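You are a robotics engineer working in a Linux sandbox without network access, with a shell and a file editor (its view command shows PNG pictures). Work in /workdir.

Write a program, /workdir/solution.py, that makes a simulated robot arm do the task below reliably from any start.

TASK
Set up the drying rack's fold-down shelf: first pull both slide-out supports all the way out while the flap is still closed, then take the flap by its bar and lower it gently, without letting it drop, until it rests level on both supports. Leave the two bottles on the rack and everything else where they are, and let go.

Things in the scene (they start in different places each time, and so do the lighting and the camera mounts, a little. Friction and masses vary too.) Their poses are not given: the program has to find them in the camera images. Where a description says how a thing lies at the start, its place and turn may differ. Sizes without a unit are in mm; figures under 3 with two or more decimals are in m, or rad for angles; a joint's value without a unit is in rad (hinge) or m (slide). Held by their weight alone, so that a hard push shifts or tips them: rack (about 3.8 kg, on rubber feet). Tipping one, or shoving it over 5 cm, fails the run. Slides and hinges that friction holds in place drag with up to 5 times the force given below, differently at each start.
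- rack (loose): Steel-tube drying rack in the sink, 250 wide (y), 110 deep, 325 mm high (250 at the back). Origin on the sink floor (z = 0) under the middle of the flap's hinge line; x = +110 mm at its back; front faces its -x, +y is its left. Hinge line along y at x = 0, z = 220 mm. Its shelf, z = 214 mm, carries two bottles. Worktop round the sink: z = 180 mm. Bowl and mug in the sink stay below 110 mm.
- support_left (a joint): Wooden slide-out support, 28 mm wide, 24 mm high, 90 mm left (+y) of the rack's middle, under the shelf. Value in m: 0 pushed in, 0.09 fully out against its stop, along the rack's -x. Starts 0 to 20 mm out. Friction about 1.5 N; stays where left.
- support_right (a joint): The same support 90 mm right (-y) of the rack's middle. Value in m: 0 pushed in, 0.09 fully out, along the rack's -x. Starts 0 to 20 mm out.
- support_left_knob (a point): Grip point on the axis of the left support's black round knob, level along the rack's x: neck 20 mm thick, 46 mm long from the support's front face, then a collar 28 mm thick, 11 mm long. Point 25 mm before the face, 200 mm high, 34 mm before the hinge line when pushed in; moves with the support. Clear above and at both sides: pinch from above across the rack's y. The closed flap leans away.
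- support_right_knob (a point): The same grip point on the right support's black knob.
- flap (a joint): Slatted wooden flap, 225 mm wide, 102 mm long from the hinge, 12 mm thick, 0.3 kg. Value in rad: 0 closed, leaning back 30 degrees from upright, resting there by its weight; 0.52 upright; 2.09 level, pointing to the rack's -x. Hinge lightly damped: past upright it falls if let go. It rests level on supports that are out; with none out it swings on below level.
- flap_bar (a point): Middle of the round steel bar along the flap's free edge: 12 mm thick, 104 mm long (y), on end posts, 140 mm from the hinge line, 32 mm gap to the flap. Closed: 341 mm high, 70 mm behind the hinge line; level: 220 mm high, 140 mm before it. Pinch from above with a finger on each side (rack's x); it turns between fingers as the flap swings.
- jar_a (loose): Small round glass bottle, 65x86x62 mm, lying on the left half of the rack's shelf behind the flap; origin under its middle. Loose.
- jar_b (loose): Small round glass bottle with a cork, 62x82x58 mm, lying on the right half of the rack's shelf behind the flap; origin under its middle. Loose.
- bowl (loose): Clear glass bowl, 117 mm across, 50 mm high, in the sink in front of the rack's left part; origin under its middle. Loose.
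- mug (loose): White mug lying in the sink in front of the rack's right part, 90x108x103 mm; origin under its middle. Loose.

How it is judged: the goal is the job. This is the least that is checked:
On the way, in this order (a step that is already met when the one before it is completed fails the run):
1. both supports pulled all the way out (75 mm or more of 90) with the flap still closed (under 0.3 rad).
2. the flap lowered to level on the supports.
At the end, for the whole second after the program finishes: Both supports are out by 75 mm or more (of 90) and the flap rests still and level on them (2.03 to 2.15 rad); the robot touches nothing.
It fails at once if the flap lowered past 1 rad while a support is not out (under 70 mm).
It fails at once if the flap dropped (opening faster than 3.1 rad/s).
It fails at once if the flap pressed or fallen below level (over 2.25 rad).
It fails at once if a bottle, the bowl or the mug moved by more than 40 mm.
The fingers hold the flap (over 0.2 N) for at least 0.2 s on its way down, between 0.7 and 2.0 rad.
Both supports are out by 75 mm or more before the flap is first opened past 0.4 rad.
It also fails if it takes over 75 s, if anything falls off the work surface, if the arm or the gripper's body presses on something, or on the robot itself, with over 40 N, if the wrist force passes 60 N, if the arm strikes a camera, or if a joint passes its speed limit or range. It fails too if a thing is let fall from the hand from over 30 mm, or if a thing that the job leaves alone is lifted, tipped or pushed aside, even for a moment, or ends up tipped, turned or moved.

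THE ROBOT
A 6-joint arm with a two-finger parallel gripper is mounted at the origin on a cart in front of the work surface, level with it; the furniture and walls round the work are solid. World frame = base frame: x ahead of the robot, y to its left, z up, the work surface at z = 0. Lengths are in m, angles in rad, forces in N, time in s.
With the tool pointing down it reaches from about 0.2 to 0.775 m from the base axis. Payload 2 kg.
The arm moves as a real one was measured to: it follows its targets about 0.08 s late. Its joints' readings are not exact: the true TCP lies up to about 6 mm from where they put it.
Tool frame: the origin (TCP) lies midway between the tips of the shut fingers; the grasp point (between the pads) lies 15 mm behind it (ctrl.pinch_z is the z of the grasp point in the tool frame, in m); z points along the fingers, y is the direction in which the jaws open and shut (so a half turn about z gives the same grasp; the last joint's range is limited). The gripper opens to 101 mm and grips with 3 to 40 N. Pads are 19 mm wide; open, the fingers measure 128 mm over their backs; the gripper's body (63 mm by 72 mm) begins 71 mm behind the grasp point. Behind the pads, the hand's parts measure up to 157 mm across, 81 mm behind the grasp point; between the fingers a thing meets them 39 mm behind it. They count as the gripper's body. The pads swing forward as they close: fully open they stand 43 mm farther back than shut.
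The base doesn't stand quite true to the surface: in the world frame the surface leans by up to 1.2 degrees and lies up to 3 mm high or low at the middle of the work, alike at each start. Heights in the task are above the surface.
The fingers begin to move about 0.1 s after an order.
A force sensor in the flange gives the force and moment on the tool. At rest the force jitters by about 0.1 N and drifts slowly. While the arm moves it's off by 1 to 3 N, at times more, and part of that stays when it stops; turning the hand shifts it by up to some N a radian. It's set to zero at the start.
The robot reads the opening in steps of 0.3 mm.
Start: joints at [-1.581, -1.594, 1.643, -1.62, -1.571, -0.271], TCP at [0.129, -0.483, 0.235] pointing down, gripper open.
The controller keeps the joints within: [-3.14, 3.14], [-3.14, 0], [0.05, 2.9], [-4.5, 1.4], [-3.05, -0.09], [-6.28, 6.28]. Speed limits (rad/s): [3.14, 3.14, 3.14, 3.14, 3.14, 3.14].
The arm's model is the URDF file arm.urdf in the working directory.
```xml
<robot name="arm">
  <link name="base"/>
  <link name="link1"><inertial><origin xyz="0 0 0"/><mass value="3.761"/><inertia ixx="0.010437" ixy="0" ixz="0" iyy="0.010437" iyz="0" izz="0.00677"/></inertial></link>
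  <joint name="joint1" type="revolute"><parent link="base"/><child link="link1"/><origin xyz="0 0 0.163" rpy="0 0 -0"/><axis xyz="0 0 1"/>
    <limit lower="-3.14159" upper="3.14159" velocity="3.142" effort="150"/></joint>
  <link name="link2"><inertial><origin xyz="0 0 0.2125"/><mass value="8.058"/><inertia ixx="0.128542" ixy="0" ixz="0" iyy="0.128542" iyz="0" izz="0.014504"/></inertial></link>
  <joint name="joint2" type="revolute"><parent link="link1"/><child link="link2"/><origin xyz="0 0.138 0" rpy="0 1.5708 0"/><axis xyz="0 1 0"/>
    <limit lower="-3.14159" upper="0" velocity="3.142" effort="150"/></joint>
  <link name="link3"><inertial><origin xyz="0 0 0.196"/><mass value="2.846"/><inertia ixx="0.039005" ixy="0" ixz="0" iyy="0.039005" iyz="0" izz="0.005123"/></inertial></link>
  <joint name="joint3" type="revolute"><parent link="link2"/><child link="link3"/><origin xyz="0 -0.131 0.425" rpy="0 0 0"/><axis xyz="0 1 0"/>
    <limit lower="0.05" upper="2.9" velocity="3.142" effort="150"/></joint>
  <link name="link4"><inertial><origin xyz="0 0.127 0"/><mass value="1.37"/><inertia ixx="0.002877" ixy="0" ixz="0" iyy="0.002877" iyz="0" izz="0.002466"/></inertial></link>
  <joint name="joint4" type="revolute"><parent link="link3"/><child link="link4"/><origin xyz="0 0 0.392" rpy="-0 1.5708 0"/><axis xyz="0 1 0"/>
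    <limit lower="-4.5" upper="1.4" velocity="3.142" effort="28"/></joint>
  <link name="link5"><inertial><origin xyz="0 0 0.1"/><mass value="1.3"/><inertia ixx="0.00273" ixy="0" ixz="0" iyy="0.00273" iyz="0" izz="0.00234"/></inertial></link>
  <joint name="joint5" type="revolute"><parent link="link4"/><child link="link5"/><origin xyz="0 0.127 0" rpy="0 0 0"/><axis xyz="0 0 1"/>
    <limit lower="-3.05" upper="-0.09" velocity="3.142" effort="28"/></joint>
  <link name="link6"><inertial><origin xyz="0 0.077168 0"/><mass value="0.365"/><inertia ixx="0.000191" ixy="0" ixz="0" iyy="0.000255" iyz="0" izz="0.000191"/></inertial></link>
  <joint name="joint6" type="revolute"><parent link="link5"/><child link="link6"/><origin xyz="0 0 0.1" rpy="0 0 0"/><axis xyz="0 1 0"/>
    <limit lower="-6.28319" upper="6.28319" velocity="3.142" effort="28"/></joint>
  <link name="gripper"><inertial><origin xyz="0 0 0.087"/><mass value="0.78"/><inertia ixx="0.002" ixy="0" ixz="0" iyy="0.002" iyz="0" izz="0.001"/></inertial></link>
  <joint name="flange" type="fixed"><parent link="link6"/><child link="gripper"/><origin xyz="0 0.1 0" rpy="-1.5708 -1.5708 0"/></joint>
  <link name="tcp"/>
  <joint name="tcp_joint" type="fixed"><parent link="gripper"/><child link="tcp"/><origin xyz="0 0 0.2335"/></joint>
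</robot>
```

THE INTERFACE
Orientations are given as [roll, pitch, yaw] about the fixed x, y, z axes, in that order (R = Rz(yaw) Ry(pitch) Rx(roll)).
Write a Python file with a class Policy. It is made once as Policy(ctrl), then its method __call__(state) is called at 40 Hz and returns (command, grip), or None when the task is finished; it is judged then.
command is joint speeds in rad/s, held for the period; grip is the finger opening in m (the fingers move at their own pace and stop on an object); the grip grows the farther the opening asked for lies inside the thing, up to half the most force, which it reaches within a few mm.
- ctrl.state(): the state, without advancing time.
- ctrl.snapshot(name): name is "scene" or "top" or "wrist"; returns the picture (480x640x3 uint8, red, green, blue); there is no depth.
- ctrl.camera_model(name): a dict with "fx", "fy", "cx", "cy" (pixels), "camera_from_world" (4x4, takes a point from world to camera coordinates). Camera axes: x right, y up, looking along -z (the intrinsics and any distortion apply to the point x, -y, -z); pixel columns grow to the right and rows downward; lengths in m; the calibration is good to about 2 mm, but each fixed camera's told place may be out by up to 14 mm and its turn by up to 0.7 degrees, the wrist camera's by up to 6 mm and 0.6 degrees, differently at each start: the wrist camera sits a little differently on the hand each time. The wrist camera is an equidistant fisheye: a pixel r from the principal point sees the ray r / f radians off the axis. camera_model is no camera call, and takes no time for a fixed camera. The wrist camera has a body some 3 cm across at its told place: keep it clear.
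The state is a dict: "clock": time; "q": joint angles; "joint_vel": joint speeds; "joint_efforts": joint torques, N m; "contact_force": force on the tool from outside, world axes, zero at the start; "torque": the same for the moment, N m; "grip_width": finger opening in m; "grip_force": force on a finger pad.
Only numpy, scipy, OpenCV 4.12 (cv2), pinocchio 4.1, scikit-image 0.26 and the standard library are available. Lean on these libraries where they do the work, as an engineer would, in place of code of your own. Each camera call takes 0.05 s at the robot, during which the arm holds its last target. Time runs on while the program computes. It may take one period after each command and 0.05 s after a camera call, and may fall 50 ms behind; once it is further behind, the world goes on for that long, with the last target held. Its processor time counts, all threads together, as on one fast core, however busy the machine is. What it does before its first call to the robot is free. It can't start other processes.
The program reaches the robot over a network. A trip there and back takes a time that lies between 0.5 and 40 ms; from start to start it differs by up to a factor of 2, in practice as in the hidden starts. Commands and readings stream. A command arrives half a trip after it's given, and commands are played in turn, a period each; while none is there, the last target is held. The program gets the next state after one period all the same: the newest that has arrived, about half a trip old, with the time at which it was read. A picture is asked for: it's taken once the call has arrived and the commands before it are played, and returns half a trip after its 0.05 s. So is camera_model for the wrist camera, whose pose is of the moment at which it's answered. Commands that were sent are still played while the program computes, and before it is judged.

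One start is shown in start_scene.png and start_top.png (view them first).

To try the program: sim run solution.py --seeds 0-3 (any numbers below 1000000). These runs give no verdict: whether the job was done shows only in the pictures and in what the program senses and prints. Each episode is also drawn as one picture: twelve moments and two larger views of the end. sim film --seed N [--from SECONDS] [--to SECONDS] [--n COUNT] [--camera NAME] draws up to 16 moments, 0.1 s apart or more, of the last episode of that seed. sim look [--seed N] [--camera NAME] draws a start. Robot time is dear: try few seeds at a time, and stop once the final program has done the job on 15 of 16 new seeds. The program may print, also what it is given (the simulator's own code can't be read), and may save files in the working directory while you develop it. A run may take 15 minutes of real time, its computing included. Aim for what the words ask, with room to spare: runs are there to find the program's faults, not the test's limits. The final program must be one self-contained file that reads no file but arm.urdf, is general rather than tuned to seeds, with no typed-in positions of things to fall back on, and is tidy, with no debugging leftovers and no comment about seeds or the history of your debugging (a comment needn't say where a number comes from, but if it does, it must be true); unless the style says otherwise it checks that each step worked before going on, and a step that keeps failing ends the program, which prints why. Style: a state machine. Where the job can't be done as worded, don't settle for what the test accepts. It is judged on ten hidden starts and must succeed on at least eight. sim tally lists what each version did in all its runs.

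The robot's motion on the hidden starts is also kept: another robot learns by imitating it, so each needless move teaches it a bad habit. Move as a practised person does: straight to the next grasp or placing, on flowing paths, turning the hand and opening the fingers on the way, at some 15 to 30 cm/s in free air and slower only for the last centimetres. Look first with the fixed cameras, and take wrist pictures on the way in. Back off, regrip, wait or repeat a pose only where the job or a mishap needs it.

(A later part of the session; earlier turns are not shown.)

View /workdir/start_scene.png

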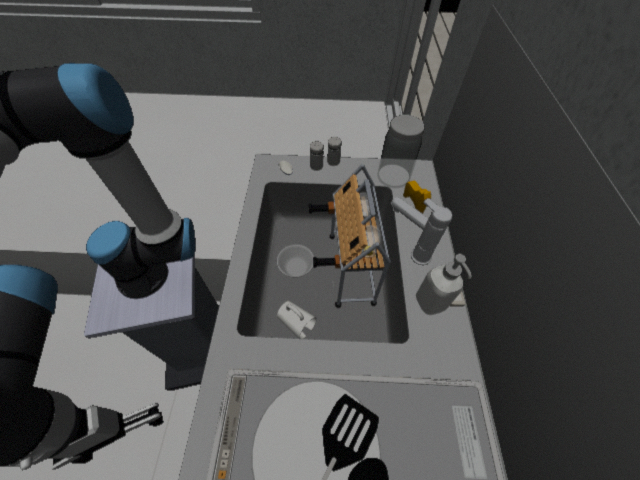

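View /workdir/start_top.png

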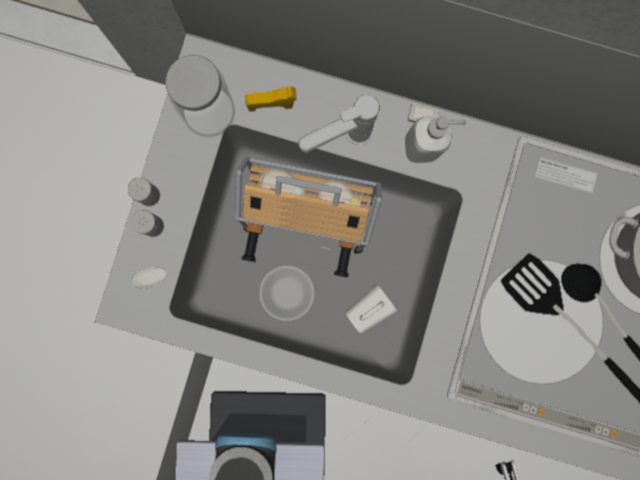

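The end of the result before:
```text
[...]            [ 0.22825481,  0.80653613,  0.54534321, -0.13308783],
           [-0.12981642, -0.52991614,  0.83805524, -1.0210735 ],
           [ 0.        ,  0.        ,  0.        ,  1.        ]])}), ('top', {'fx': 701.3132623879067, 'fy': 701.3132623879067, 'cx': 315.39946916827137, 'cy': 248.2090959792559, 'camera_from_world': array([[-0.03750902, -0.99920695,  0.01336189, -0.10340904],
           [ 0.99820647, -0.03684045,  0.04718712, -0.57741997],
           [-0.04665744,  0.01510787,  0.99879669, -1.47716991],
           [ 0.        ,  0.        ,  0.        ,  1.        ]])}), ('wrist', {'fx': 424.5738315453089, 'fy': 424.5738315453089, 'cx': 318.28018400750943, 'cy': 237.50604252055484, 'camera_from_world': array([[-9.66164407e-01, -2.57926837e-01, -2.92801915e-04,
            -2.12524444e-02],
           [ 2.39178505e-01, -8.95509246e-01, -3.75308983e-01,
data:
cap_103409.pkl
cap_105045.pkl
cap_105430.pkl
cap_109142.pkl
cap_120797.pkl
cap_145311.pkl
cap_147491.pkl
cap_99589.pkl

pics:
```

```bash
cd /workdir; cat > dev/v.py <<'E'
import pickle,glob,cv2,numpy as np
T=[];S=[]
for f in sorted(glob.glob('data/cap_*')):
    d=pickle.load(open(f,'rb'))
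    T.append(cv2.resize(d['top'][0][90:310,200:420],None,fx=2.2,fy=2.2,interpolation=cv2.INTER_CUBIC))
    S.append(cv2.resize(d['scene'][0][150:326,270:446],None,fx=2.75,fy=2.75,interpolation=cv2.INTER_CUBIC))
for n,L in(('t',T),('s',S)):
    cv2.imwrite(f'pics/{n}.png',np.vstack([np.hstack(L[:4]),np.hstack(L[4:8])])[...,::-1])
cv2.imwrite('pics/w.png',d['wrist'][0][...,::-1])
E
python3 dev/v.py
```

View /workdir/pics/t.png

View /workdir/pics/s.png

View /workdir/pics/w.png

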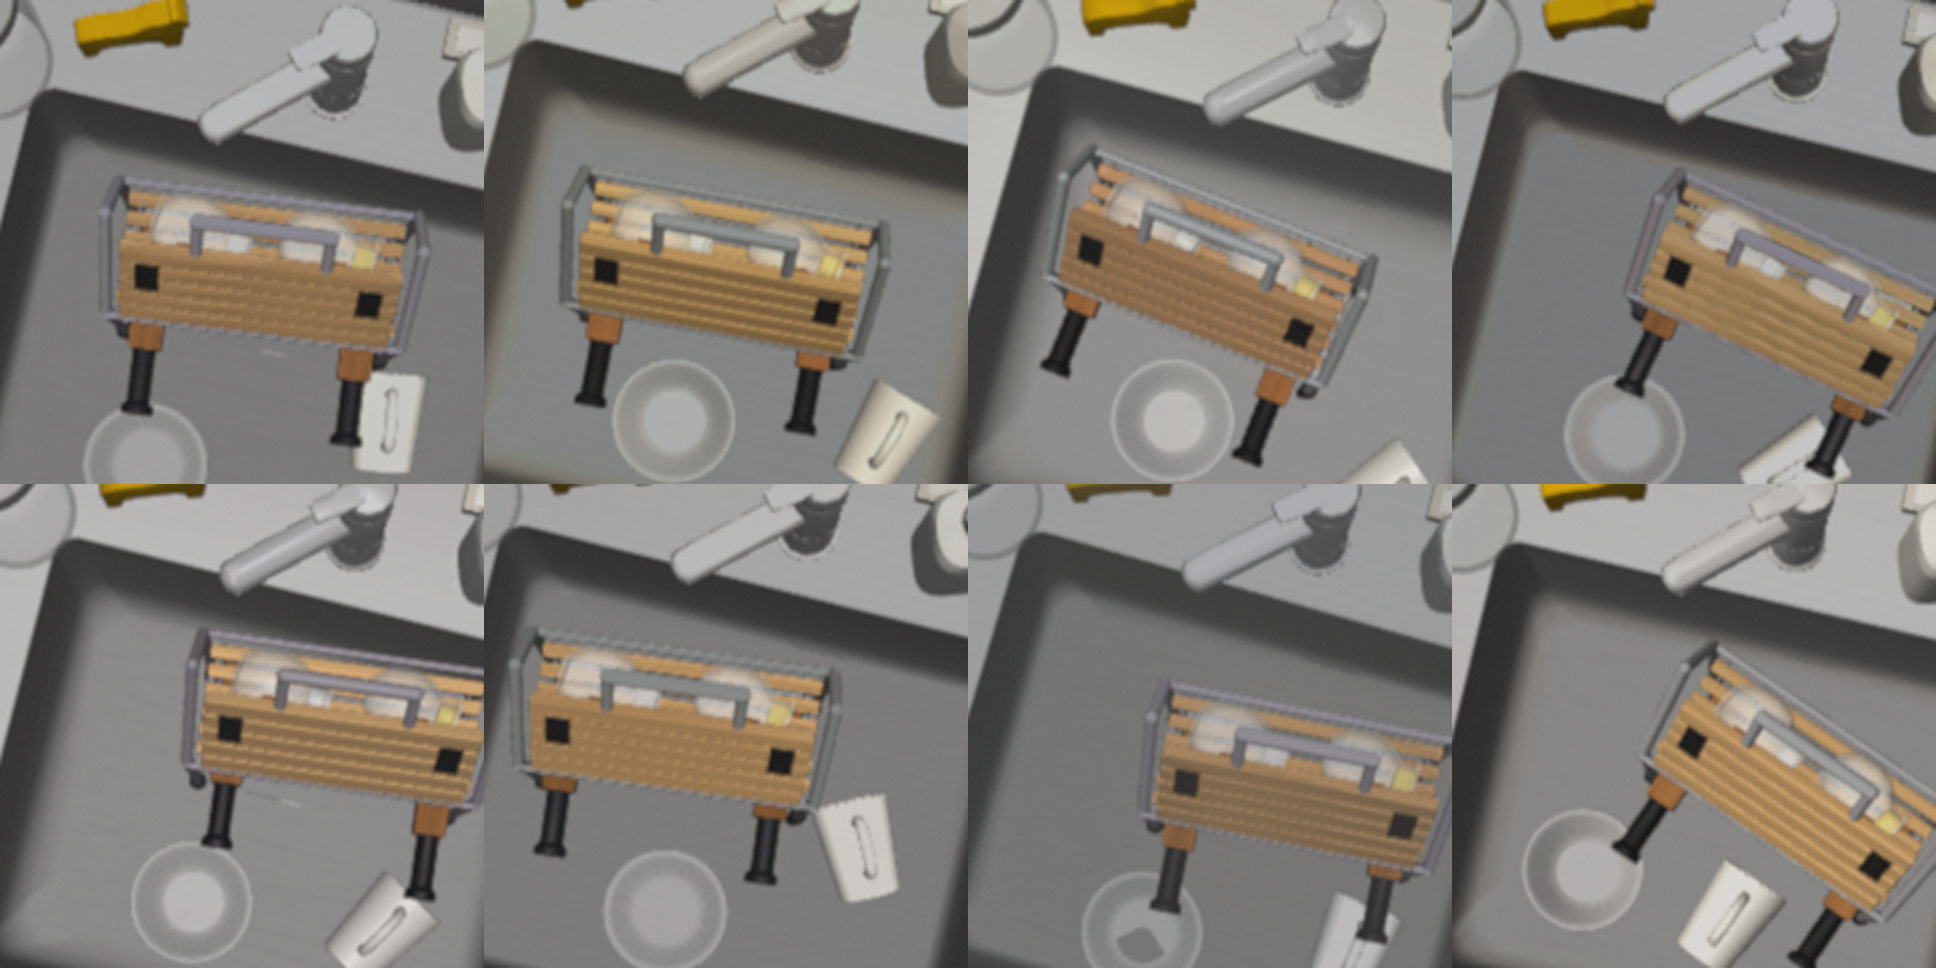

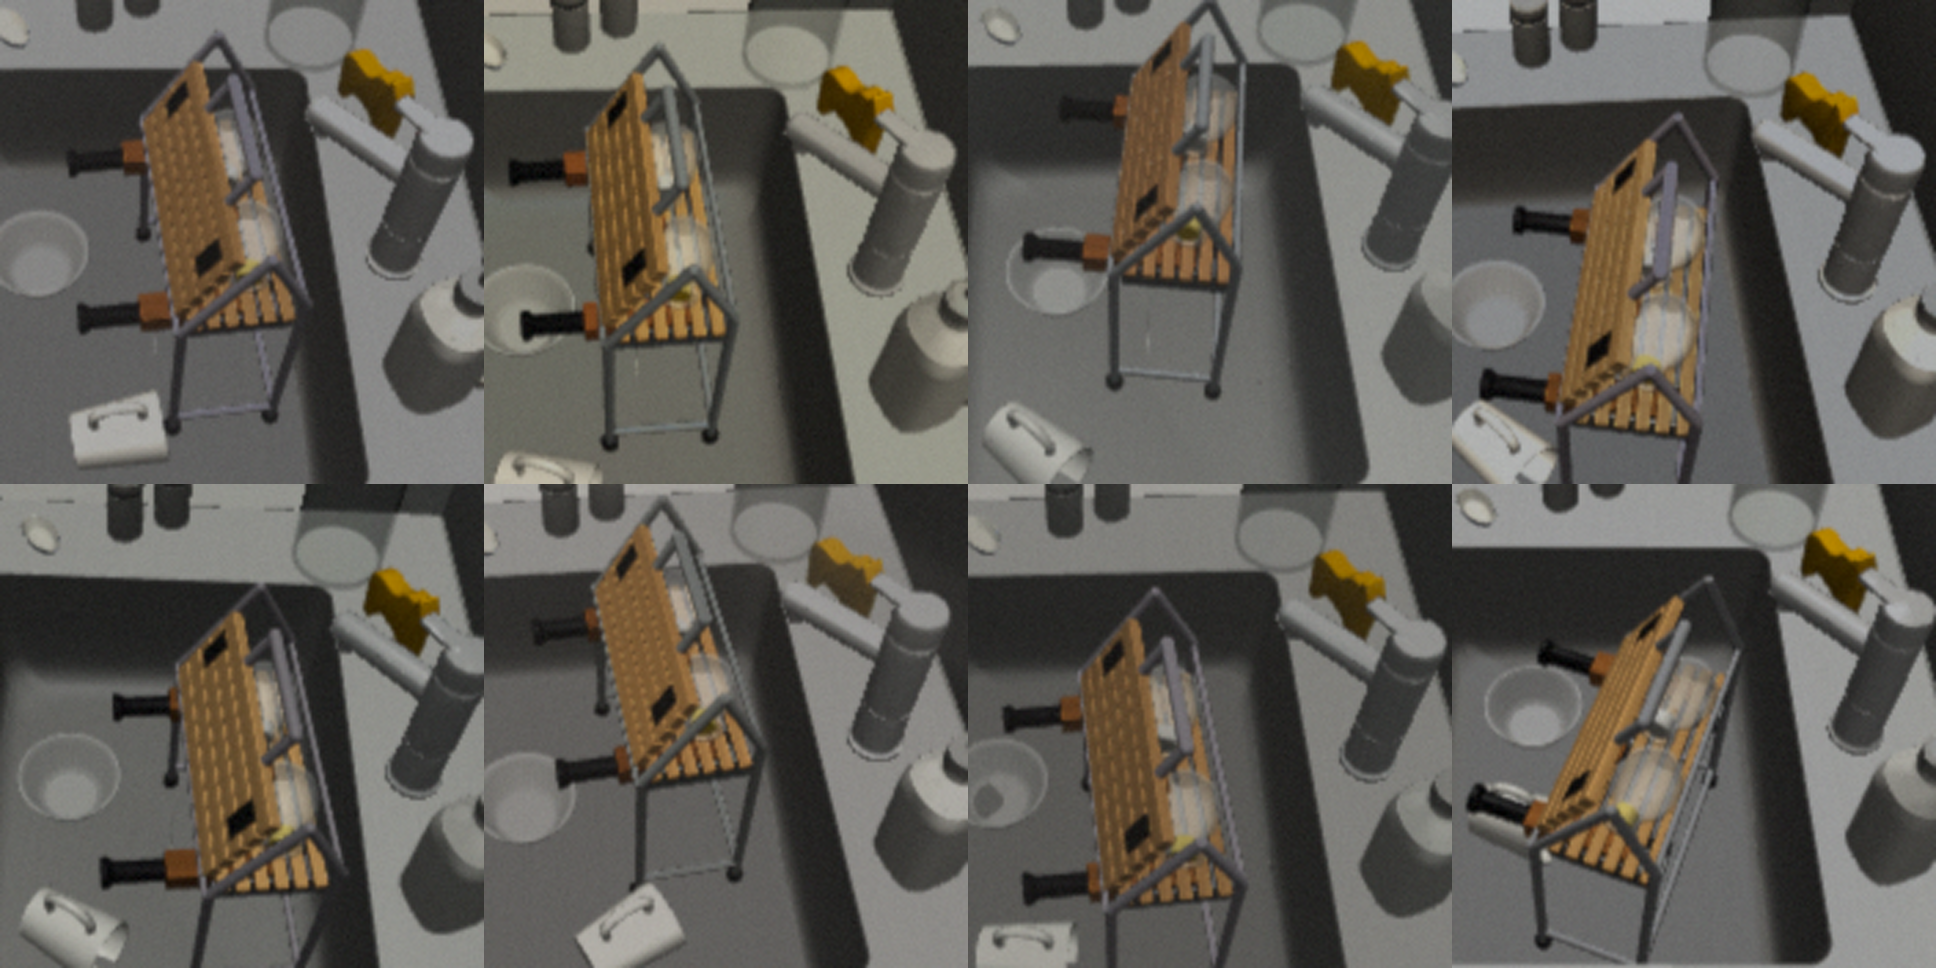

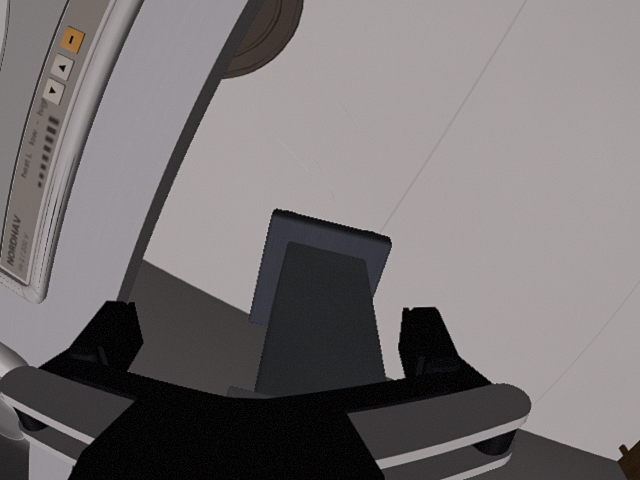

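```bash
cd /workdir; cat > dev/g.py <<'E'
import pickle,glob,cv2,numpy as np,pinocchio as pin
np.set_printoptions(precision=4,suppress=True)
m=pin.buildModelFromUrdf('arm.urdf');D=m.createData();fid=m.getFrameId('tcp')
fs=sorted(glob.glob('data/cap_*'));ds=[pickle.load(open(f,'rb')) for f in fs]
d=ds[0]
pin.framesForwardKinematics(m,D,d['state']['q']);T=D.oMf[fid].homogeneous;print(T)
print(np.linalg.inv(T)@np.linalg.inv(d['wrist'][1]['camera_from_world']))
for n in('scene','top'):print(np.linalg.inv(d[n][1]['camera_from_world'])[:3,3])
def ray(c,u,v):
    W=np.linalg.inv(c['camera_from_world']);r=W[:3,:3]@[(u-c['cx'])/c['fx'],-(v-c['cy'])/c['fy'],-1];return W[:3,3],r/np.linalg.norm(r)
def tri(i,t,s):
    ox,oy=484*(i%4),484*(i//4);d=ds[i]
    R=[ray(d['top'][1],200+(t[0]-ox)/2.2,90+(t[1]-oy)/2.2),ray(d['scene'][1],270+(s[0]-ox)/2.75,150+(s[1]-oy)/2.75)]
    A=sum(np.eye(3)-np.outer(r,r) for o,r in R);b=sum((np.eye(3)-np.outer(r,r))@o for o,r in R);return np.linalg.solve(A,b)
print('spout',tri(0,(212,125),(318,110)),tri(1,(695,78),(797,125)),tri(3,(1678,105),(1765,135)))
print('taptop',tri(0,(350,32),(445,140)),tri(3,(1812,18),(1897,155)))
print('pads',tri(0,(146,277),(178,103)),tri(0,(369,305),(208,257)),tri(1,(605,271),(616,113)),tri(1,(827,312),(634,267)))
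print('bar',tri(0,(265,229),(243,125)),tri(1,(725,232),(675,138)))
W=[x['wrist'][0][270:400,40:500] for x in ds]
cv2.imwrite('pics/w.png',cv2.resize(np.vstack([np.hstack(W[i:i+2]) for i in range(0,8,2)]),None,fx=2,fy=2)[...,::-1])
E
python3 dev/g.py
```

View /workdir/pics/w.png

```text
[[ 0.2578 -0.9662 -0.      0.1289]
 [-0.9662 -0.2578 -0.     -0.4831]
 [ 0.      0.     -1.      0.235 ]
 [ 0.      0.      0.      1.    ]]
[[ 0.0001  0.9269  0.3753  0.0845]
 [ 1.     -0.0002  0.0003  0.0213]
 [ 0.0003  0.3753 -0.9269 -0.1739]
 [ 0.      0.      0.      1.    ]]
[ 0.4426 -0.5817  0.9191]
[ 0.5036 -0.1023  1.504 ]
spout [ 0.7408 -0.0947  0.2862] [ 0.7521 -0.0854  0.2701] [ 0.7484 -0.1021  0.2866]
taptop [ 0.7963 -0.2025  0.3511] [ 0.801  -0.2087  0.3559]
pads [ 0.6229 -0.037   0.27  ] [ 0.5945 -0.2146  0.2772] [ 0.5984 -0.0073  0.2538] [ 0.5621 -0.1877  0.2583]
bar [ 0.6498 -0.1322  0.3374] [ 0.6232 -0.1062  0.3154]
```

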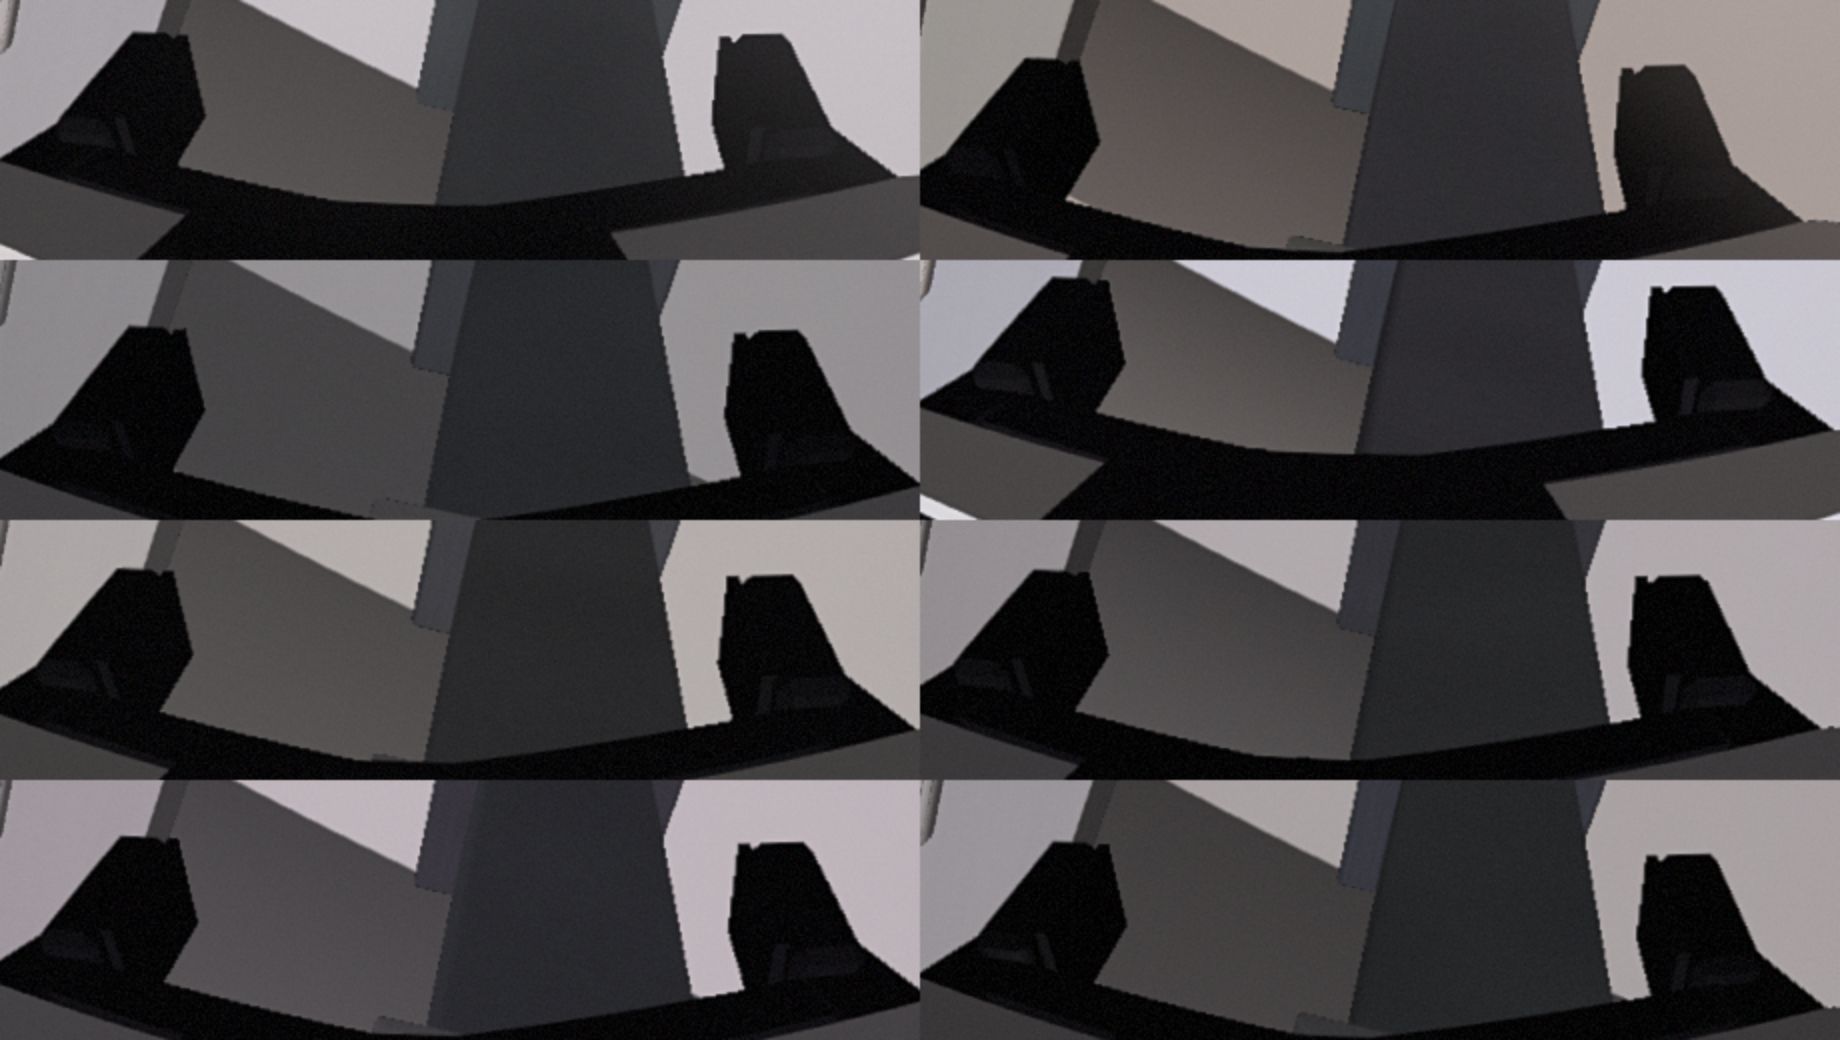

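```bash
cd /workdir; cat > dev/core.py <<'E'
import cv2
import numpy as np
import pinocchio as pin
from itertools import combinations
from scipy.interpolate import BSpline
from scipy.optimize import least_squares
from scipy.spatial.transform import Rotation
cv2.setNumThreads(1)
DT=0.025
class View:
    def __init__(self, image, model, fisheye=False):
        self.image, self.fisheye = image, fisheye
        self.focal = np.array([model["fx"], model["fy"]])
        self.centre = np.array([model["cx"], model["cy"]])
        pose = np.linalg.inv(model["camera_from_world"])
        self.axes = pose[:3, :3] * [1, -1, -1]
        self.origin = pose[:3, 3]
    def project(self, points):
        local = (np.asarray(points) - self.origin) @ self.axes
        side, depth = local[..., :2], local[..., 2:]
        if self.fisheye:
            radius = np.linalg.norm(side, axis=-1, keepdims=True) + 1e-12
            return self.centre + self.focal * side / radius * np.arctan2(radius, depth)
        return self.centre + self.focal * side / depth
    def rays(self, pixels):
        side = (np.asarray(pixels, float) - self.centre) / self.focal
        if self.fisheye:
            angle = np.linalg.norm(side, axis=-1, keepdims=True) + 1e-12
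            side = side * np.tan(angle) / angle
        return np.concatenate([side, np.ones_like(side[..., :1])], -1) @ self.axes.T
    def on_level(self, pixels, height):
        rays = self.rays(pixels)
        return self.origin + rays * (height - self.origin[2]) / rays[..., 2:]
def wood_mask(image):
    hsv=cv2.cvtColor(cv2.GaussianBlur(image,(3,3),0),cv2.COLOR_RGB2HSV)
    return cv2.inRange(hsv,(6,85,45),(21,215,255))>0
def dark_patches(image):
    wood=wood_mask(image)
    red=image[...,0]
    dark=(red<0.6*np.median(red[wood])).astype(np.uint8)
    dark=cv2.morphologyEx(dark,cv2.MORPH_OPEN,np.ones((3,3),np.uint8))
    n,lab,st,cen=cv2.connectedComponentsWithStats(dark)
    out=[]
    for i in range(1,n):
        x,y,w,h,a=st[i]
        if a<15 or a>6000 or min(x,y)<4: continue
        box=np.s_[y-4:y+h+4,x-4:x+w+4]
        b=(lab[box]==i).astype(np.uint8)
        ring=cv2.dilate(b,None,iterations=3)>cv2.dilate(b,None)
        if wood[box][ring].mean()>0.7: out.append((cen[i],a,wood[box][ring].mean()))
    return out
class Arm:
    def __init__(s,q):
        s.model=pin.buildModelFromUrdf('arm.urdf');s.data=s.model.createData();s.f=s.model.getFrameId('tcp');s.q=np.array(q)
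    def fk(s,q):
        pin.framesForwardKinematics(s.model,s.data,q);return s.data.oMf[s.f].copy()
    def step(s,p,R):
        q=s.q.copy()
        for _ in range(3):
            T=s.fk(q);e=np.r_[p-T.translation,pin.log3(R@T.rotation.T)]
            q+=np.linalg.solve(pin.computeFrameJacobian(s.model,s.data,q,s.f,pin.LOCAL_WORLD_ALIGNED),e)
        v=np.clip((q-s.q)/DT,-2.5,2.5);s.q=s.q+v*DT;return v
E
cat > dev/t1.py <<'E'
exec(open('dev/core.py').read())
import pickle,glob
np.set_printoptions(precision=4,suppress=True)
for f in sorted(glob.glob('data/cap_*')):
    d=pickle.load(open(f,'rb'))
    for n in('top','scene'):
        v=View(*d[n]);print(n,[(v.on_level(c,.275),int(a),round(float(r),2)) for c,a,r in dark_patches(v.image)])
    v=View(*d['wrist'],True);T=Arm(d['state']['q']).fk(d['state']['q'])
    o=[]
    for s in(-1,1):
        u=v.project(T.act(np.array([.0095,s*.0504,-.043])))
        x,y=np.round(u).astype(int)-30
        g=cv2.cvtColor(v.image,cv2.COLOR_RGB2GRAY)[y:y+60,x:x+60]
        m=cv2.medianBlur(g,3)<np.percentile(g,3)+18
        yy,xx=np.nonzero(m);k=np.argmin(yy+s*xx);o+=[u,(int(xx[k]+x),int(yy[k]+y)),np.percentile(g,[3,40])]
    print(o)
E
python3 dev/t1.py
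```

```text
top [(array([ 0.6214, -0.0363,  0.275 ]), 122, 1.0), (array([ 0.5929, -0.2129,  0.275 ]), 122, 1.0)]
scene [(array([ 0.6231, -0.0343,  0.275 ]), 44, 0.77), (array([ 0.5967, -0.2136,  0.275 ]), 69, 1.0)]
[array([129.3871, 291.0606]), (132, 288), array([ 3.97, 61.  ]), array([399.4272, 294.2474]), (401, 289), array([29., 72.])]
top [(array([ 0.5886, -0.007 ,  0.275 ]), 118, 1.0), (array([ 0.5524, -0.1837,  0.275 ]), 119, 1.0)]
scene [(array([ 0.6037, -0.0223,  0.275 ]), 41, 0.78), (array([ 0.5682, -0.1984,  0.275 ]), 68, 1.0)]
[array([129.3925, 291.0629]), (118, 301), array([ 2., 75.]), array([399.4205, 294.2493]), (369, 308), array([ 29., 159.])]
top [(array([0.6444, 0.0026, 0.275 ]), 118, 1.0), (array([ 0.5774, -0.1659,  0.275 ]), 118, 1.0)]
scene [(array([ 0.5714, -0.1564,  0.275 ]), 42, 1.0)]
[array([129.3999, 291.0627]), (131, 305), array([ 1., 66.]), array([399.4266, 294.2486]), (409, 307), array([  2., 146.])]
top [(array([ 0.6138, -0.0975,  0.275 ]), 111, 1.0), (array([ 0.5342, -0.2588,  0.275 ]), 116, 1.0)]
scene [(array([ 0.6132, -0.0955,  0.275 ]), 36, 0.72), (array([ 0.5371, -0.2562,  0.275 ]), 61, 1.0)]
[array([129.3889, 291.0718]), (132, 280), array([ 0., 13.]), array([399.4148, 294.2561]), (407, 284), array([ 0. , 88.6])]
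top [(array([ 0.6283, -0.1047,  0.275 ]), 114, 1.0), (array([ 0.5999, -0.2845,  0.275 ]), 120, 1.0)]
scene [(array([ 0.6255, -0.0923,  0.275 ]), 55, 0.81), (array([ 0.5986, -0.2686,  0.275 ]), 82, 1.0)]
[array([129.395 , 291.0639]), (125, 296), array([ 1., 73.]), array([399.4221, 294.2502]), (405, 299), array([  1., 174.])]
top [(array([0.6201, 0.0033, 0.275 ]), 121, 1.0), (array([ 0.5939, -0.175 ,  0.275 ]), 119, 1.0)]
scene [(array([0.6185, 0.0117, 0.275 ]), 40, 0.73), (array([ 0.5902, -0.1658,  0.275 ]), 62, 1.0)]
[array([129.3926, 291.0485]), (123, 296), array([ 0., 63.]), array([399.4155, 294.2337]), (399, 299), array([  0., 169.])]
top [(array([ 0.5781, -0.0985,  0.275 ]), 105, 1.0), (array([ 0.5471, -0.2769,  0.275 ]), 106, 1.0)]
scene [(array([ 0.5851, -0.0776,  0.275 ]), 50, 0.78), (array([ 0.5541, -0.2581,  0.275 ]), 77, 1.0)]
[array([129.3934, 291.0626]), (128, 300), array([ 1., 70.]), array([399.4213, 294.2489]), (411, 303), array([  1., 184.])]
top [(array([ 0.6266, -0.1063,  0.275 ]), 109, 1.0), (array([ 0.5192, -0.2539,  0.275 ]), 107, 1.0)]
scene [(array([ 0.5598, -0.2065,  0.275 ]), 41, 0.77), (array([ 0.505 , -0.2424,  0.275 ]), 32, 1.0)]
[array([129.3841, 291.0709]), (133, 302), array([ 0., 60.]), array([399.411 , 294.2582]), (404, 309), array([  1., 163.])]
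```

```bash
cd /workdir; ls dev data; cat dev/core.py > dev/look.py; cat >> dev/look.py <<'E'
import pickle
class Policy:
    def __init__(s,c): s.c=c; s.g=s.run()
    def __call__(s,st): s.st=st; return next(s.g,None)
    def run(s):
        c=s.c; d={n:(c.snapshot(n),c.camera_model(n)) for n in('top','scene','wrist')}; d['state']=s.st; d['views']=[]
        v=View(*d['top']);P=sorted([v.on_level(x[0],.275) for x in dark_patches(v.image)],key=lambda p:-p[1])
        y=(P[0]-P[1]);y/=np.linalg.norm(y);Rr=np.c_[np.cross(y,[0,0,1]),y,[0,0,1]];o=(P[0]+P[1])/2-Rr@[.025,0,.275]
        a=Arm(s.st['q'])
        for p,tilt,yaw,T in(((-.09,-.075,.355),15,0,2.5),((-.09,.06,.32),15,0,1),((-.02,0,.39),15,0,1),((.07,0,.39),0,-90,1.5)):
            R=Rr@Rotation.from_euler('xyz',[180,-tilt,yaw],degrees=True).as_matrix();p=o+Rr@p
            A=a.fk(a.q);n=int(T/DT)
            for i in range(1,n+1):
                u=i/n;u=u*u*(3-2*u)
                yield a.step(A.translation+u*(p-A.translation),pin.exp3(u*pin.log3(R@A.rotation.T))@A.rotation),.05
            for i in range(8):
                print(round(np.linalg.norm(a.fk(s.st['q']).translation-p)*1e3,2),end=' ')
                yield np.zeros(6),.05
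            t=s.st['clock']
            d['views'].append((c.snapshot('wrist'),c.camera_model('wrist'),s.st))
            yield np.zeros(6),.05
            print(s.st['clock']-t,s.st['grip_width'])
        d['rack']=(Rr,o)
        pickle.dump(d,open('data/look_%d.pkl'%(o[0]*1e5),'wb'))
E
sim run dev/look.py --seeds 0-2; cat > dev/v.py <<'E'
import pickle,glob,cv2,numpy as np
cv2.imwrite('pics/w.png',np.vstack([np.hstack([pickle.load(open(f,'rb'))['views'][i][0] for i in(0,1,3)]) for f in sorted(glob.glob('data/look_*'))])[...,::-1])
E
python3 dev/v.py
```

View /workdir/pics/w.png

```text
data:
cap_103409.pkl
cap_105045.pkl
cap_105430.pkl
cap_109142.pkl
cap_120797.pkl
cap_145311.pkl
cap_147491.pkl
cap_99589.pkl

dev:
cap.py
core.py
g.py
t1.py
v.py
seed 0: ran (8.7 s)
  peaks (forces smoothed over 0.04 s; joint_speed as a share of its limit): {'wrist_N': 0.78, 'joint_speed': 0.49}
  printed:
    2.15 1.26 0.66 0.31 0.13 0.05 0.03 0.03 0.09999999999999964 0.050103
    3.36 1.97 1.05 0.48 0.19 0.08 0.06 0.06 0.09999999999999964 0.050103
    2.75 1.58 0.79 0.35 0.15 0.09 0.08 0.08 0.10000000000000053 0.050103
    0.88 0.5 0.27 0.22 0.24 0.23 0.18 0.15 0.10000000000000053 0.050103
seed 1: ran (8.69 s)
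  peaks (forces smoothed over 0.04 s; joint_speed as a share of its limit): {'wrist_N': 0.78, 'joint_speed': 0.52}
  printed:
    1.95 1.14 0.6 0.28 0.12 0.05 0.02 0.02 0.09999999999999964 0.050103
    3.35 1.98 1.03 0.47 0.17 0.06 0.06 0.06 0.09999999999999964 0.050103
    2.78 1.64 0.85 0.39 0.18 0.11 0.08 0.08 0.10000000000000053 0.050103
    0.91 0.53 0.29 0.22 0.2 0.19 0.16 0.13 0.10000000000000053 0.050103
seed 2: ran (8.7 s)
  peaks (forces smoothed over 0.04 s; joint_speed as a share of its limit): {'wrist_N': 0.78, 'joint_speed': 0.48}
  printed:
    1.84 1.07 0.56 0.26 0.11 0.04 0.02 0.02 0.09999999999999964 0.050103
    3.37 1.99 1.05 0.5 0.21 0.1 0.08 0.07 0.09999999999999964 0.050103
    2.75 1.57 0.8 0.35 0.15 0.09 0.08 0.08 0.10000000000000053 0.050103
    0.9 0.51 0.27 0.22 0.22 0.21 0.17 0.13 0.10000000000000053 0.050103
seed 0 drawn, picture: /workdir/pics/film_11_0.png
seed 1 drawn, picture: /workdir/pics/film_11_1.png
seed 2 drawn, picture: /workdir/pics/film_11_2.png
3 run
```

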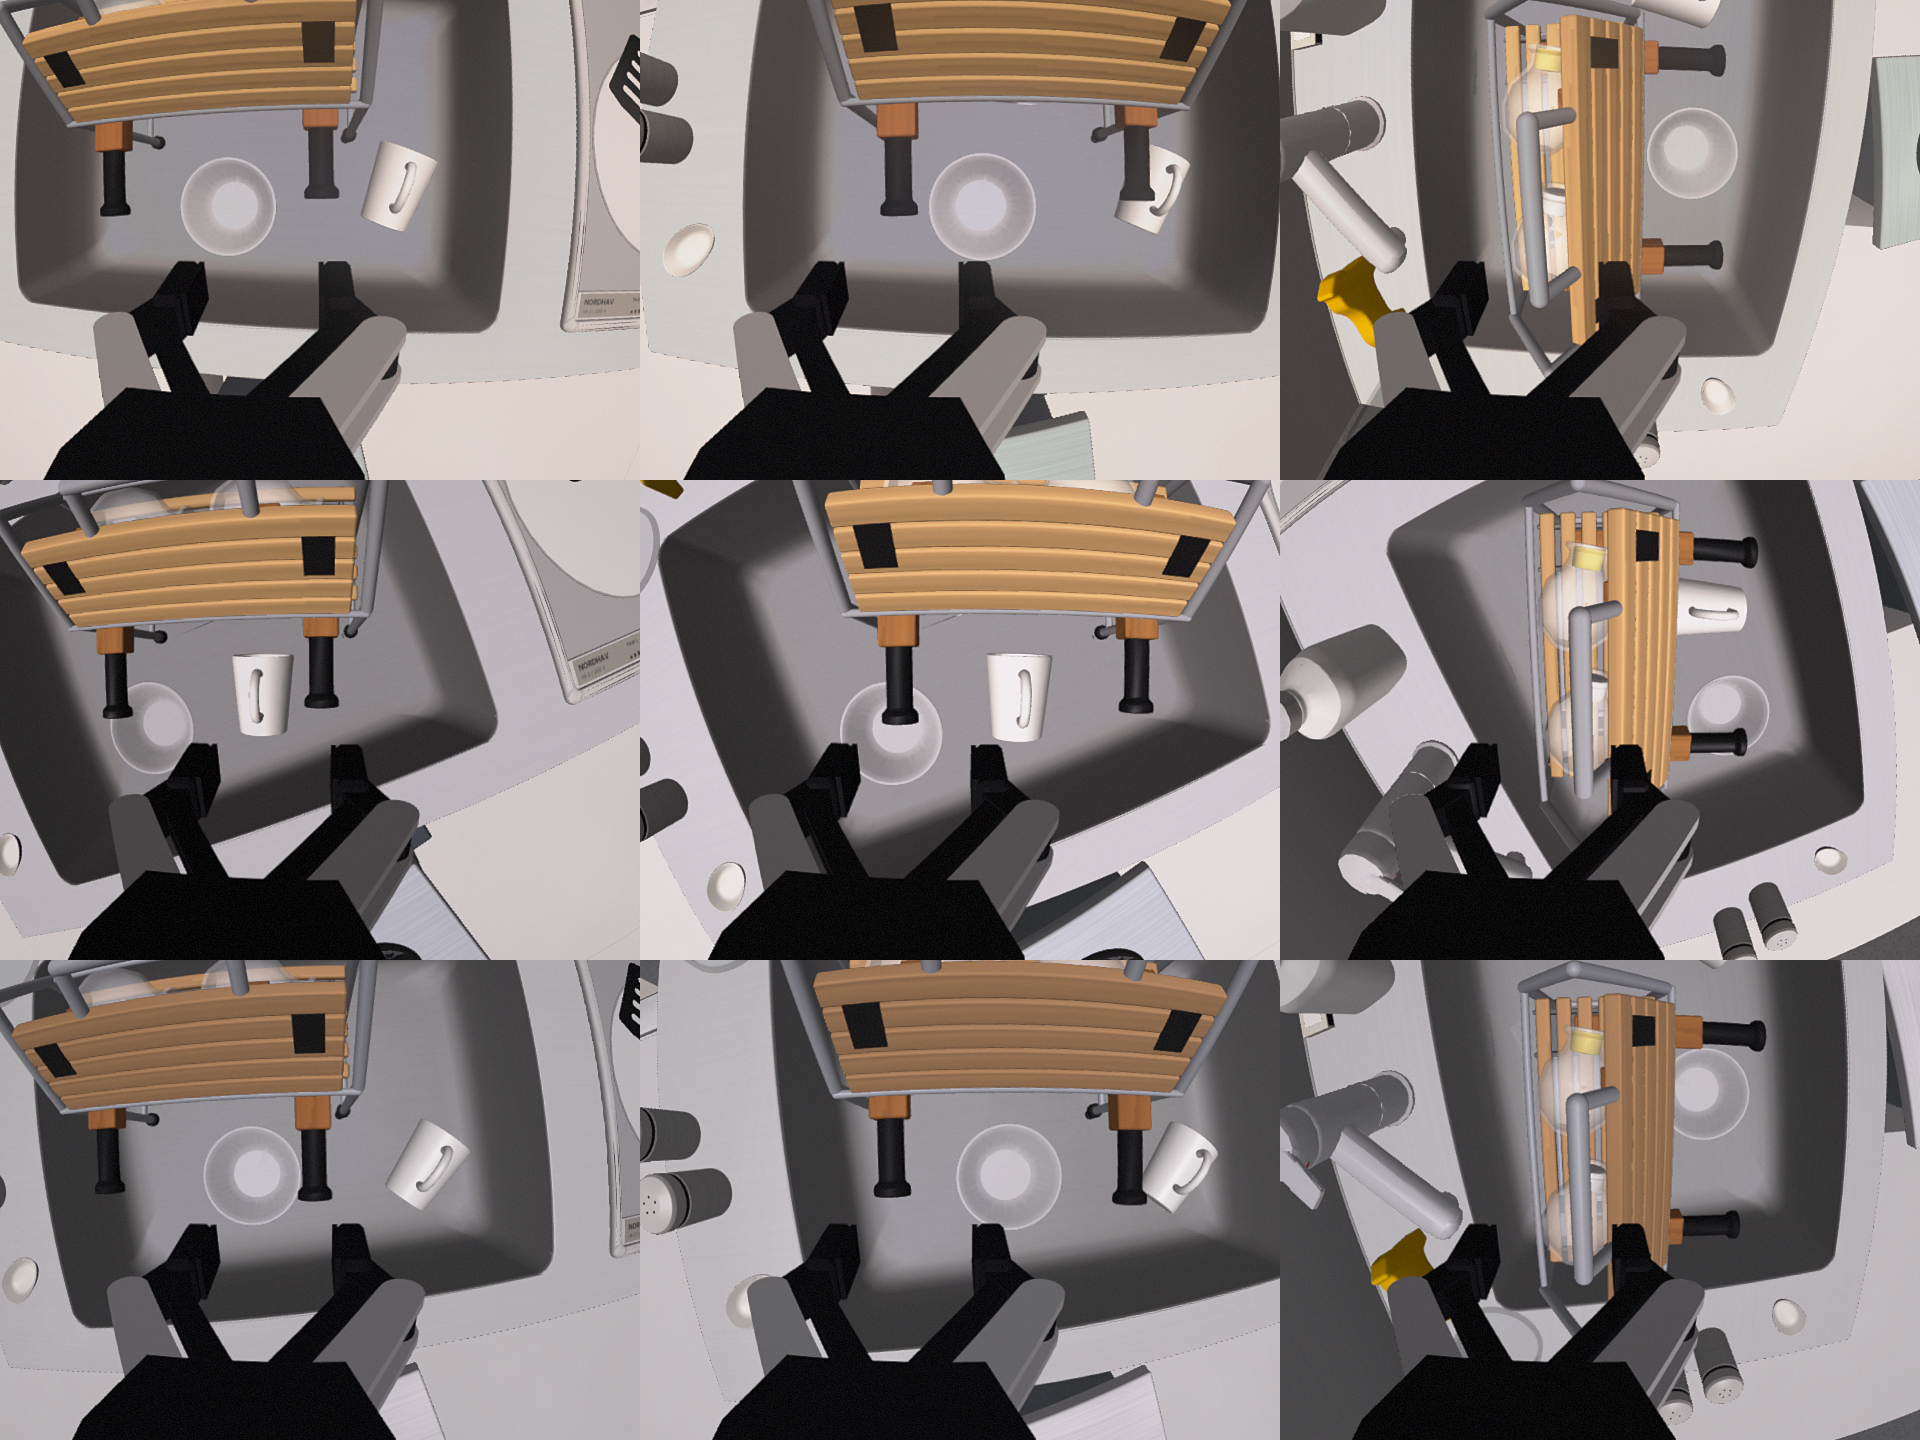

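```bash
cd /workdir; cat > dev/cal.py <<'E'
exec(open('dev/core.py').read())
import pickle,glob,copy
from scipy.ndimage import map_coordinates
np.set_printoptions(precision=4,suppress=True,linewidth=150)
U=np.array([.5,0,.8660254]);N=np.array([-.8660254,0,.5]);X,Y,Z=np.eye(3)
def edges(g,s,eye):
    P=[];Nn=[];L=[]
    for k,side in enumerate((1,-1)):
        c=g[0]*U+g[1]*N+side*g[4]*Y
        for t in np.linspace(-.7,.7,5):
            for e in(1,-1):
                P+=[c+e*g[2]*U+t*g[3]*Y,c+t*g[2]*U+e*g[3]*Y];Nn+=[e*U,e*Y];L+=[0,0]
        f=np.array([-.009-s[k],side*.09,.2]);d=(eye-f)*[0,1,1];d/=np.linalg.norm(d);n=np.cross(X,d)
        for t in np.linspace(.012,.04,7):
            for e in(1,-1):P+=[f-t*X+e*.01*n];Nn+=[e*n];L+=[1]
        for a in np.linspace(-.5,.5,5):
            P+=[f+.01*(np.cos(a)*d+np.sin(a)*n)];Nn+=[X];L+=[2]
            P+=[f-.057*X+.014*(np.sign(eye[0]-f[0]+.057)*np.cos(a)*d+np.sin(a)*n)];Nn+=[-X];L+=[3]
    return np.array(P),np.array(Nn),np.array(L)
ds=[pickle.load(open(f,'rb')) for f in sorted(glob.glob('data/look_*'))]
arm=Arm(np.zeros(6))
for d in ds:
    v=View(*d['wrist'],True);T=arm.fk(d['state']['q']);d['tips']=[];d['tp']=[]
    for s in(-1,1):
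        p=T.act(np.array([.0095,s*.0504,-.043]));u=v.project(p);x,y=np.round(u).astype(int)-25
        g=cv2.cvtColor(v.image,cv2.COLOR_RGB2GRAY)[y:y+50,x:x+50]
        m=cv2.medianBlur(g,3)<np.percentile(g,3)+12
        n,lab=cv2.connectedComponents(m.astype(np.uint8));m=lab==lab[-1,25+s*14]
        yy,xx=np.nonzero(m);k=np.argmin(yy+s*xx);d['tips'].append((xx[k]+x-s,yy[k]+y-1));d['tp'].append(p)
    print(np.array(d['tips']))
def mv(v,m):
    v=copy.copy(v);v.origin=v.origin+v.axes@m[:3];v.axes=v.axes@pin.exp3(m[3:]);return v
x=np.r_[.06,.008,.012,.009,.09,np.tile(np.r_[np.zeros(6),.01,.01,np.zeros(6)],3)]
def parts(x,i):
    p=x[5+14*i:19+14*i];R,o=ds[i]['rack'];return pin.exp3(p[3:6])@R,o+p[:3],p[6:8],p[8:]
V=[[View(a,b,True) for a,b,c in d['views'][:3]] for d in ds]
C=[[np.array(sorted([c[0] for c in sorted(dark_patches(v.image),key=lambda c:-c[1])[:2]],key=lambda c:c[0])) for v in vs] for vs in V]
def pri(x):
    r=[]
    for i,d in enumerate(ds):
        m=parts(x,i)[3];r+=[(mv(View(*d['wrist'],True),m).project(d['tp'])-d['tips']).ravel(),m[:3]/.004,m[3:]/.005]
    return np.concatenate(r)
x0=x.copy()
def f0(x):
    r=[pri(x),(x-x0)[:5]*1e5,(x-x0)*10]
    for i in range(3):
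        R,o,s,m=parts(x,i)
        for v,c in zip(V[i],C[i]):
            if len(c)==2:r+=[(mv(v,m).project([o+R@(x[0]*U+x[1]*N+e*.09*Y) for e in(1,-1)])-c).ravel()]
    return np.concatenate(r)
x=least_squares(f0,x).x
for reach in(14,8,4,3):
    M=[]
    for i in range(3):
        R,o,s,m=parts(x,i)
        for v0 in V[i]:
            v=mv(v0,m);P,Nn,L=edges(x,s,R.T@(v.origin-o));u=v.project(P@R.T+o);n=v.project((P+1e-3*Nn)@R.T+o)-u;n/=np.linalg.norm(n,axis=1)[:,None]
            t=np.arange(-reach,reach+.01,.25);S=u[:,None]+t[:,None]*n[:,None]
            I=map_coordinates(cv2.GaussianBlur(v.image[...,0].astype(np.float32),(0,0),.8),[S[...,1],S[...,0]],order=3)
            G=np.gradient(I,axis=1);M.append((i,v0,u+t[G.argmax(1)][:,None]*n,n))
    def f(x):
        r=[]
        for i,v,u,n in M:
            R,o,s,m=parts(x,i);v=mv(v,m);P,_,_=edges(x,s,R.T@(v.origin-o));r.append(((v.project(P@R.T+o)-u)*n).sum(1))
        return np.concatenate(r+[pri(x)])
    x=least_squares(f,x,loss='soft_l1',max_nfev=12,x_scale=.01).x
    r=f(x)[:len(L)*9].reshape(9,-1);print(x[:5],[(r[:,L==k].mean().round(2),r[:,L==k].std().round(2)) for k in range(4)])
for i in range(3):
    R,o,s,m=parts(x,i);print(np.degrees(pin.rpy.matrixToRpy(R)),R[:,2],o,s,m)
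E
python3 dev/cal.py
```

```text
[[119 300]
 [391 304]]
[[133 302]
 [404 308]]
[[132 304]
 [409 306]]
[0.0629 0.0071 0.0173 0.0101 0.09  ] [(np.float64(-0.16), np.float64(0.95)), (np.float64(4.16), np.float64(9.74)), (np.float64(3.24), np.float64(8.48)), (np.float64(5.62), np.float64(10.65))]
[0.0652 0.0061 0.017  0.0101 0.0901] [(np.float64(-0.07), np.float64(0.84)), (np.float64(2.74), np.float64(5.15)), (np.float64(2.37), np.float64(5.16)), (np.float64(2.64), np.float64(5.64))]
[-0.1121  0.3166  0.0167  0.0101  0.0901] [(np.float64(-0.01), np.float64(0.62)), (np.float64(1.4), np.float64(2.81)), (np.float64(1.33), np.float64(2.61)), (np.float64(1.39), np.float64(2.71))]
[-0.342   0.7156  0.0166  0.0101  0.0901] [(np.float64(0.01), np.float64(0.56)), (np.float64(1.13), np.float64(2.04)), (np.float64(0.96), np.float64(2.04)), (np.float64(1.03), np.float64(2.19))]
[ -0.9775   2.8998 -11.1932] [0.0529 0.0069 0.9986] [ 1.3552 -0.2627  0.1813] [0.8375 0.8316] [ 0.003  -0.0013  0.002   0.0118  0.0038  0.0075]
[  0.1192   3.3566 -35.1519] [ 0.0467 -0.0354  0.9983] [ 1.2084 -0.6318  0.1749] [0.8335 0.8322] [-0.0006 -0.0037  0.0008  0.0057 -0.007  -0.0039]
[  0.0359   4.126  -20.579 ] [ 0.0671 -0.0259  0.9974] [ 1.3398 -0.3536  0.1625] [0.8359 0.8385] [-0.0028 -0.0035  0.0037  0.0026  0.0017  0.0074]
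```

```bash
cd /workdir; python3 - <<'E'
s=open('dev/cal.py').read()
s=s.replace("    r=[]\n    for i,d in enumerate(ds):","    r=[[(x[1]-.008)*1e6]]\n    for i,d in enumerate(ds):")
s=s.replace("for reach in(14,8,4,3):","""for i in range(3):
    R,o,s,m=parts(x,i);v=mv(V[i][0],m);w=wood_mask(v.image)
    for k,e in enumerate((1,-1)):
        ss=np.arange(-.01,.04,.0005);u=np.round(v.project([o+R@[-.009-a,e*.09,.21] for a in ss])).astype(int)
        s[k]=ss[w[u[:,1],u[:,0]]].max()
x[2]=.016
for reach in(10,6,4,3):""")
open('dev/cal.py','w').write(s)
E
python3 dev/cal.py
```

```text
[[119 300]
 [391 304]]
[[133 302]
 [404 308]]
[[132 304]
 [409 306]]
Traceback (most recent call last):
  File "/workdir/dev/cal.py", line 56, in <module>
    s[k]=ss[w[u[:,1],u[:,0]]].max()
         ~~~~~~~~~~~~~~~~~~~~~~~~^^
ValueError: zero-size array to reduction operation maximum which has no identity
```

```bash
cd /workdir; python3 - <<'E'
s=open('dev/cal.py').read()
s=s.replace("(x-x0)*10]","(x-x0)*np.r_[np.ones(5),np.tile([10,10,10,1e4,1e4,10,10,10,1,1,1,1,1,1],3)]]")
s=s.replace("x=least_squares(f0,x).x","x=least_squares(f0,x).x;print(C,x)")
open('dev/cal.py','w').write(s)
E
python3 dev/cal.py
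```

```text
[[119 300]
 [391 304]]
[[133 302]
 [404 308]]
[[132 304]
 [409 306]]
[[array([[ 64.253 ,  69.1301],
       [318.0664,  40.9012]]), array([[542.2806,  38.8975]]), array([[172.9735, 161.3087],
       [425.2831, 155.3862]])], [array([[ 63.8941,  98.0698],
       [318.3827,  74.7788]]), array([[235.762 ,  65.1429],
       [545.4511,  75.9146]]), array([[174.4135, 191.4679],
       [424.8923, 187.869 ]])], [array([[ 54.8064, 100.0115],
       [308.4897,  72.787 ]]), array([[225.1165,  64.7376],
       [536.8029,  70.6394]]), array([[165.778 , 192.3937],
       [417.1455, 184.9845]])]] [ 0.06    0.008   0.012   0.009   0.09    0.0142 -0.0136  0.2264 -0.      0.      0.0176  0.01    0.01    0.0036 -0.0031  0.0025  0.0003 -0.0009
  0.002  -0.0059 -0.0013  0.2267 -0.      0.      0.0143  0.01    0.01   -0.001  -0.0044  0.0008  0.001  -0.0044 -0.0026 -0.0033  0.0028  0.2252
  0.     -0.      0.0193  0.01    0.01   -0.0026 -0.0037  0.0038  0.0016 -0.0003  0.0052]
Traceback (most recent call last):
  File "/workdir/dev/cal.py", line 56, in <module>
    s[k]=ss[w[u[:,1],u[:,0]]].max()
         ~~~~~~~~~~~~~~~~~~~~~~~~^^
ValueError: zero-size array to reduction operation maximum which has no identity
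```

```bash
cd /workdir; sed -i 's/c=g\[0\]\*U/c=.22*Z+g[0]*U/; s/R@(x\[0\]\*U/R@(.22*Z+x[0]*U/' dev/cal.py; python3 dev/cal.py | tail -7
```

```text
[0.0678 0.008  0.0176 0.0101 0.0901] [(np.float64(-0.13), np.float64(0.7)), (np.float64(-0.13), np.float64(1.9)), (np.float64(0.46), np.float64(0.3)), (np.float64(-0.28), np.float64(3.35))]
[0.0687 0.008  0.0174 0.0101 0.09  ] [(np.float64(-0.07), np.float64(0.57)), (np.float64(0.13), np.float64(1.12)), (np.float64(0.51), np.float64(0.31)), (np.float64(0.41), np.float64(1.44))]
[0.0689 0.008  0.0174 0.0101 0.0901] [(np.float64(-0.07), np.float64(0.57)), (np.float64(0.11), np.float64(0.88)), (np.float64(0.48), np.float64(0.29)), (np.float64(0.43), np.float64(1.1))]
[0.0684 0.008  0.0174 0.0101 0.09  ] [(np.float64(-0.04), np.float64(0.38)), (np.float64(0.14), np.float64(0.66)), (np.float64(0.51), np.float64(0.28)), (np.float64(0.53), np.float64(0.72))]
[ -0.085    0.9345 -10.9805] [ 0.0163 -0.0017  0.9999] [ 0.5514 -0.1023 -0.0008] [0.0156 0.0063] [ 0.0045 -0.0026  0.0027  0.0029 -0.0054  0.0065]
[ -0.3306   0.6759 -35.3914] [ 0.013  -0.0021  0.9999] [ 0.5394 -0.163  -0.0007] [0.0147 0.0077] [-0.0006 -0.0044  0.0009  0.0007 -0.0067 -0.0014]
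[ -0.1294   0.8083 -20.7047] [ 0.014  -0.0029  0.9999] [ 0.5758 -0.0676 -0.0022] [0.0089 0.0189] [-0.0028 -0.0037  0.0038  0.0007  0.0018  0.0089]
```

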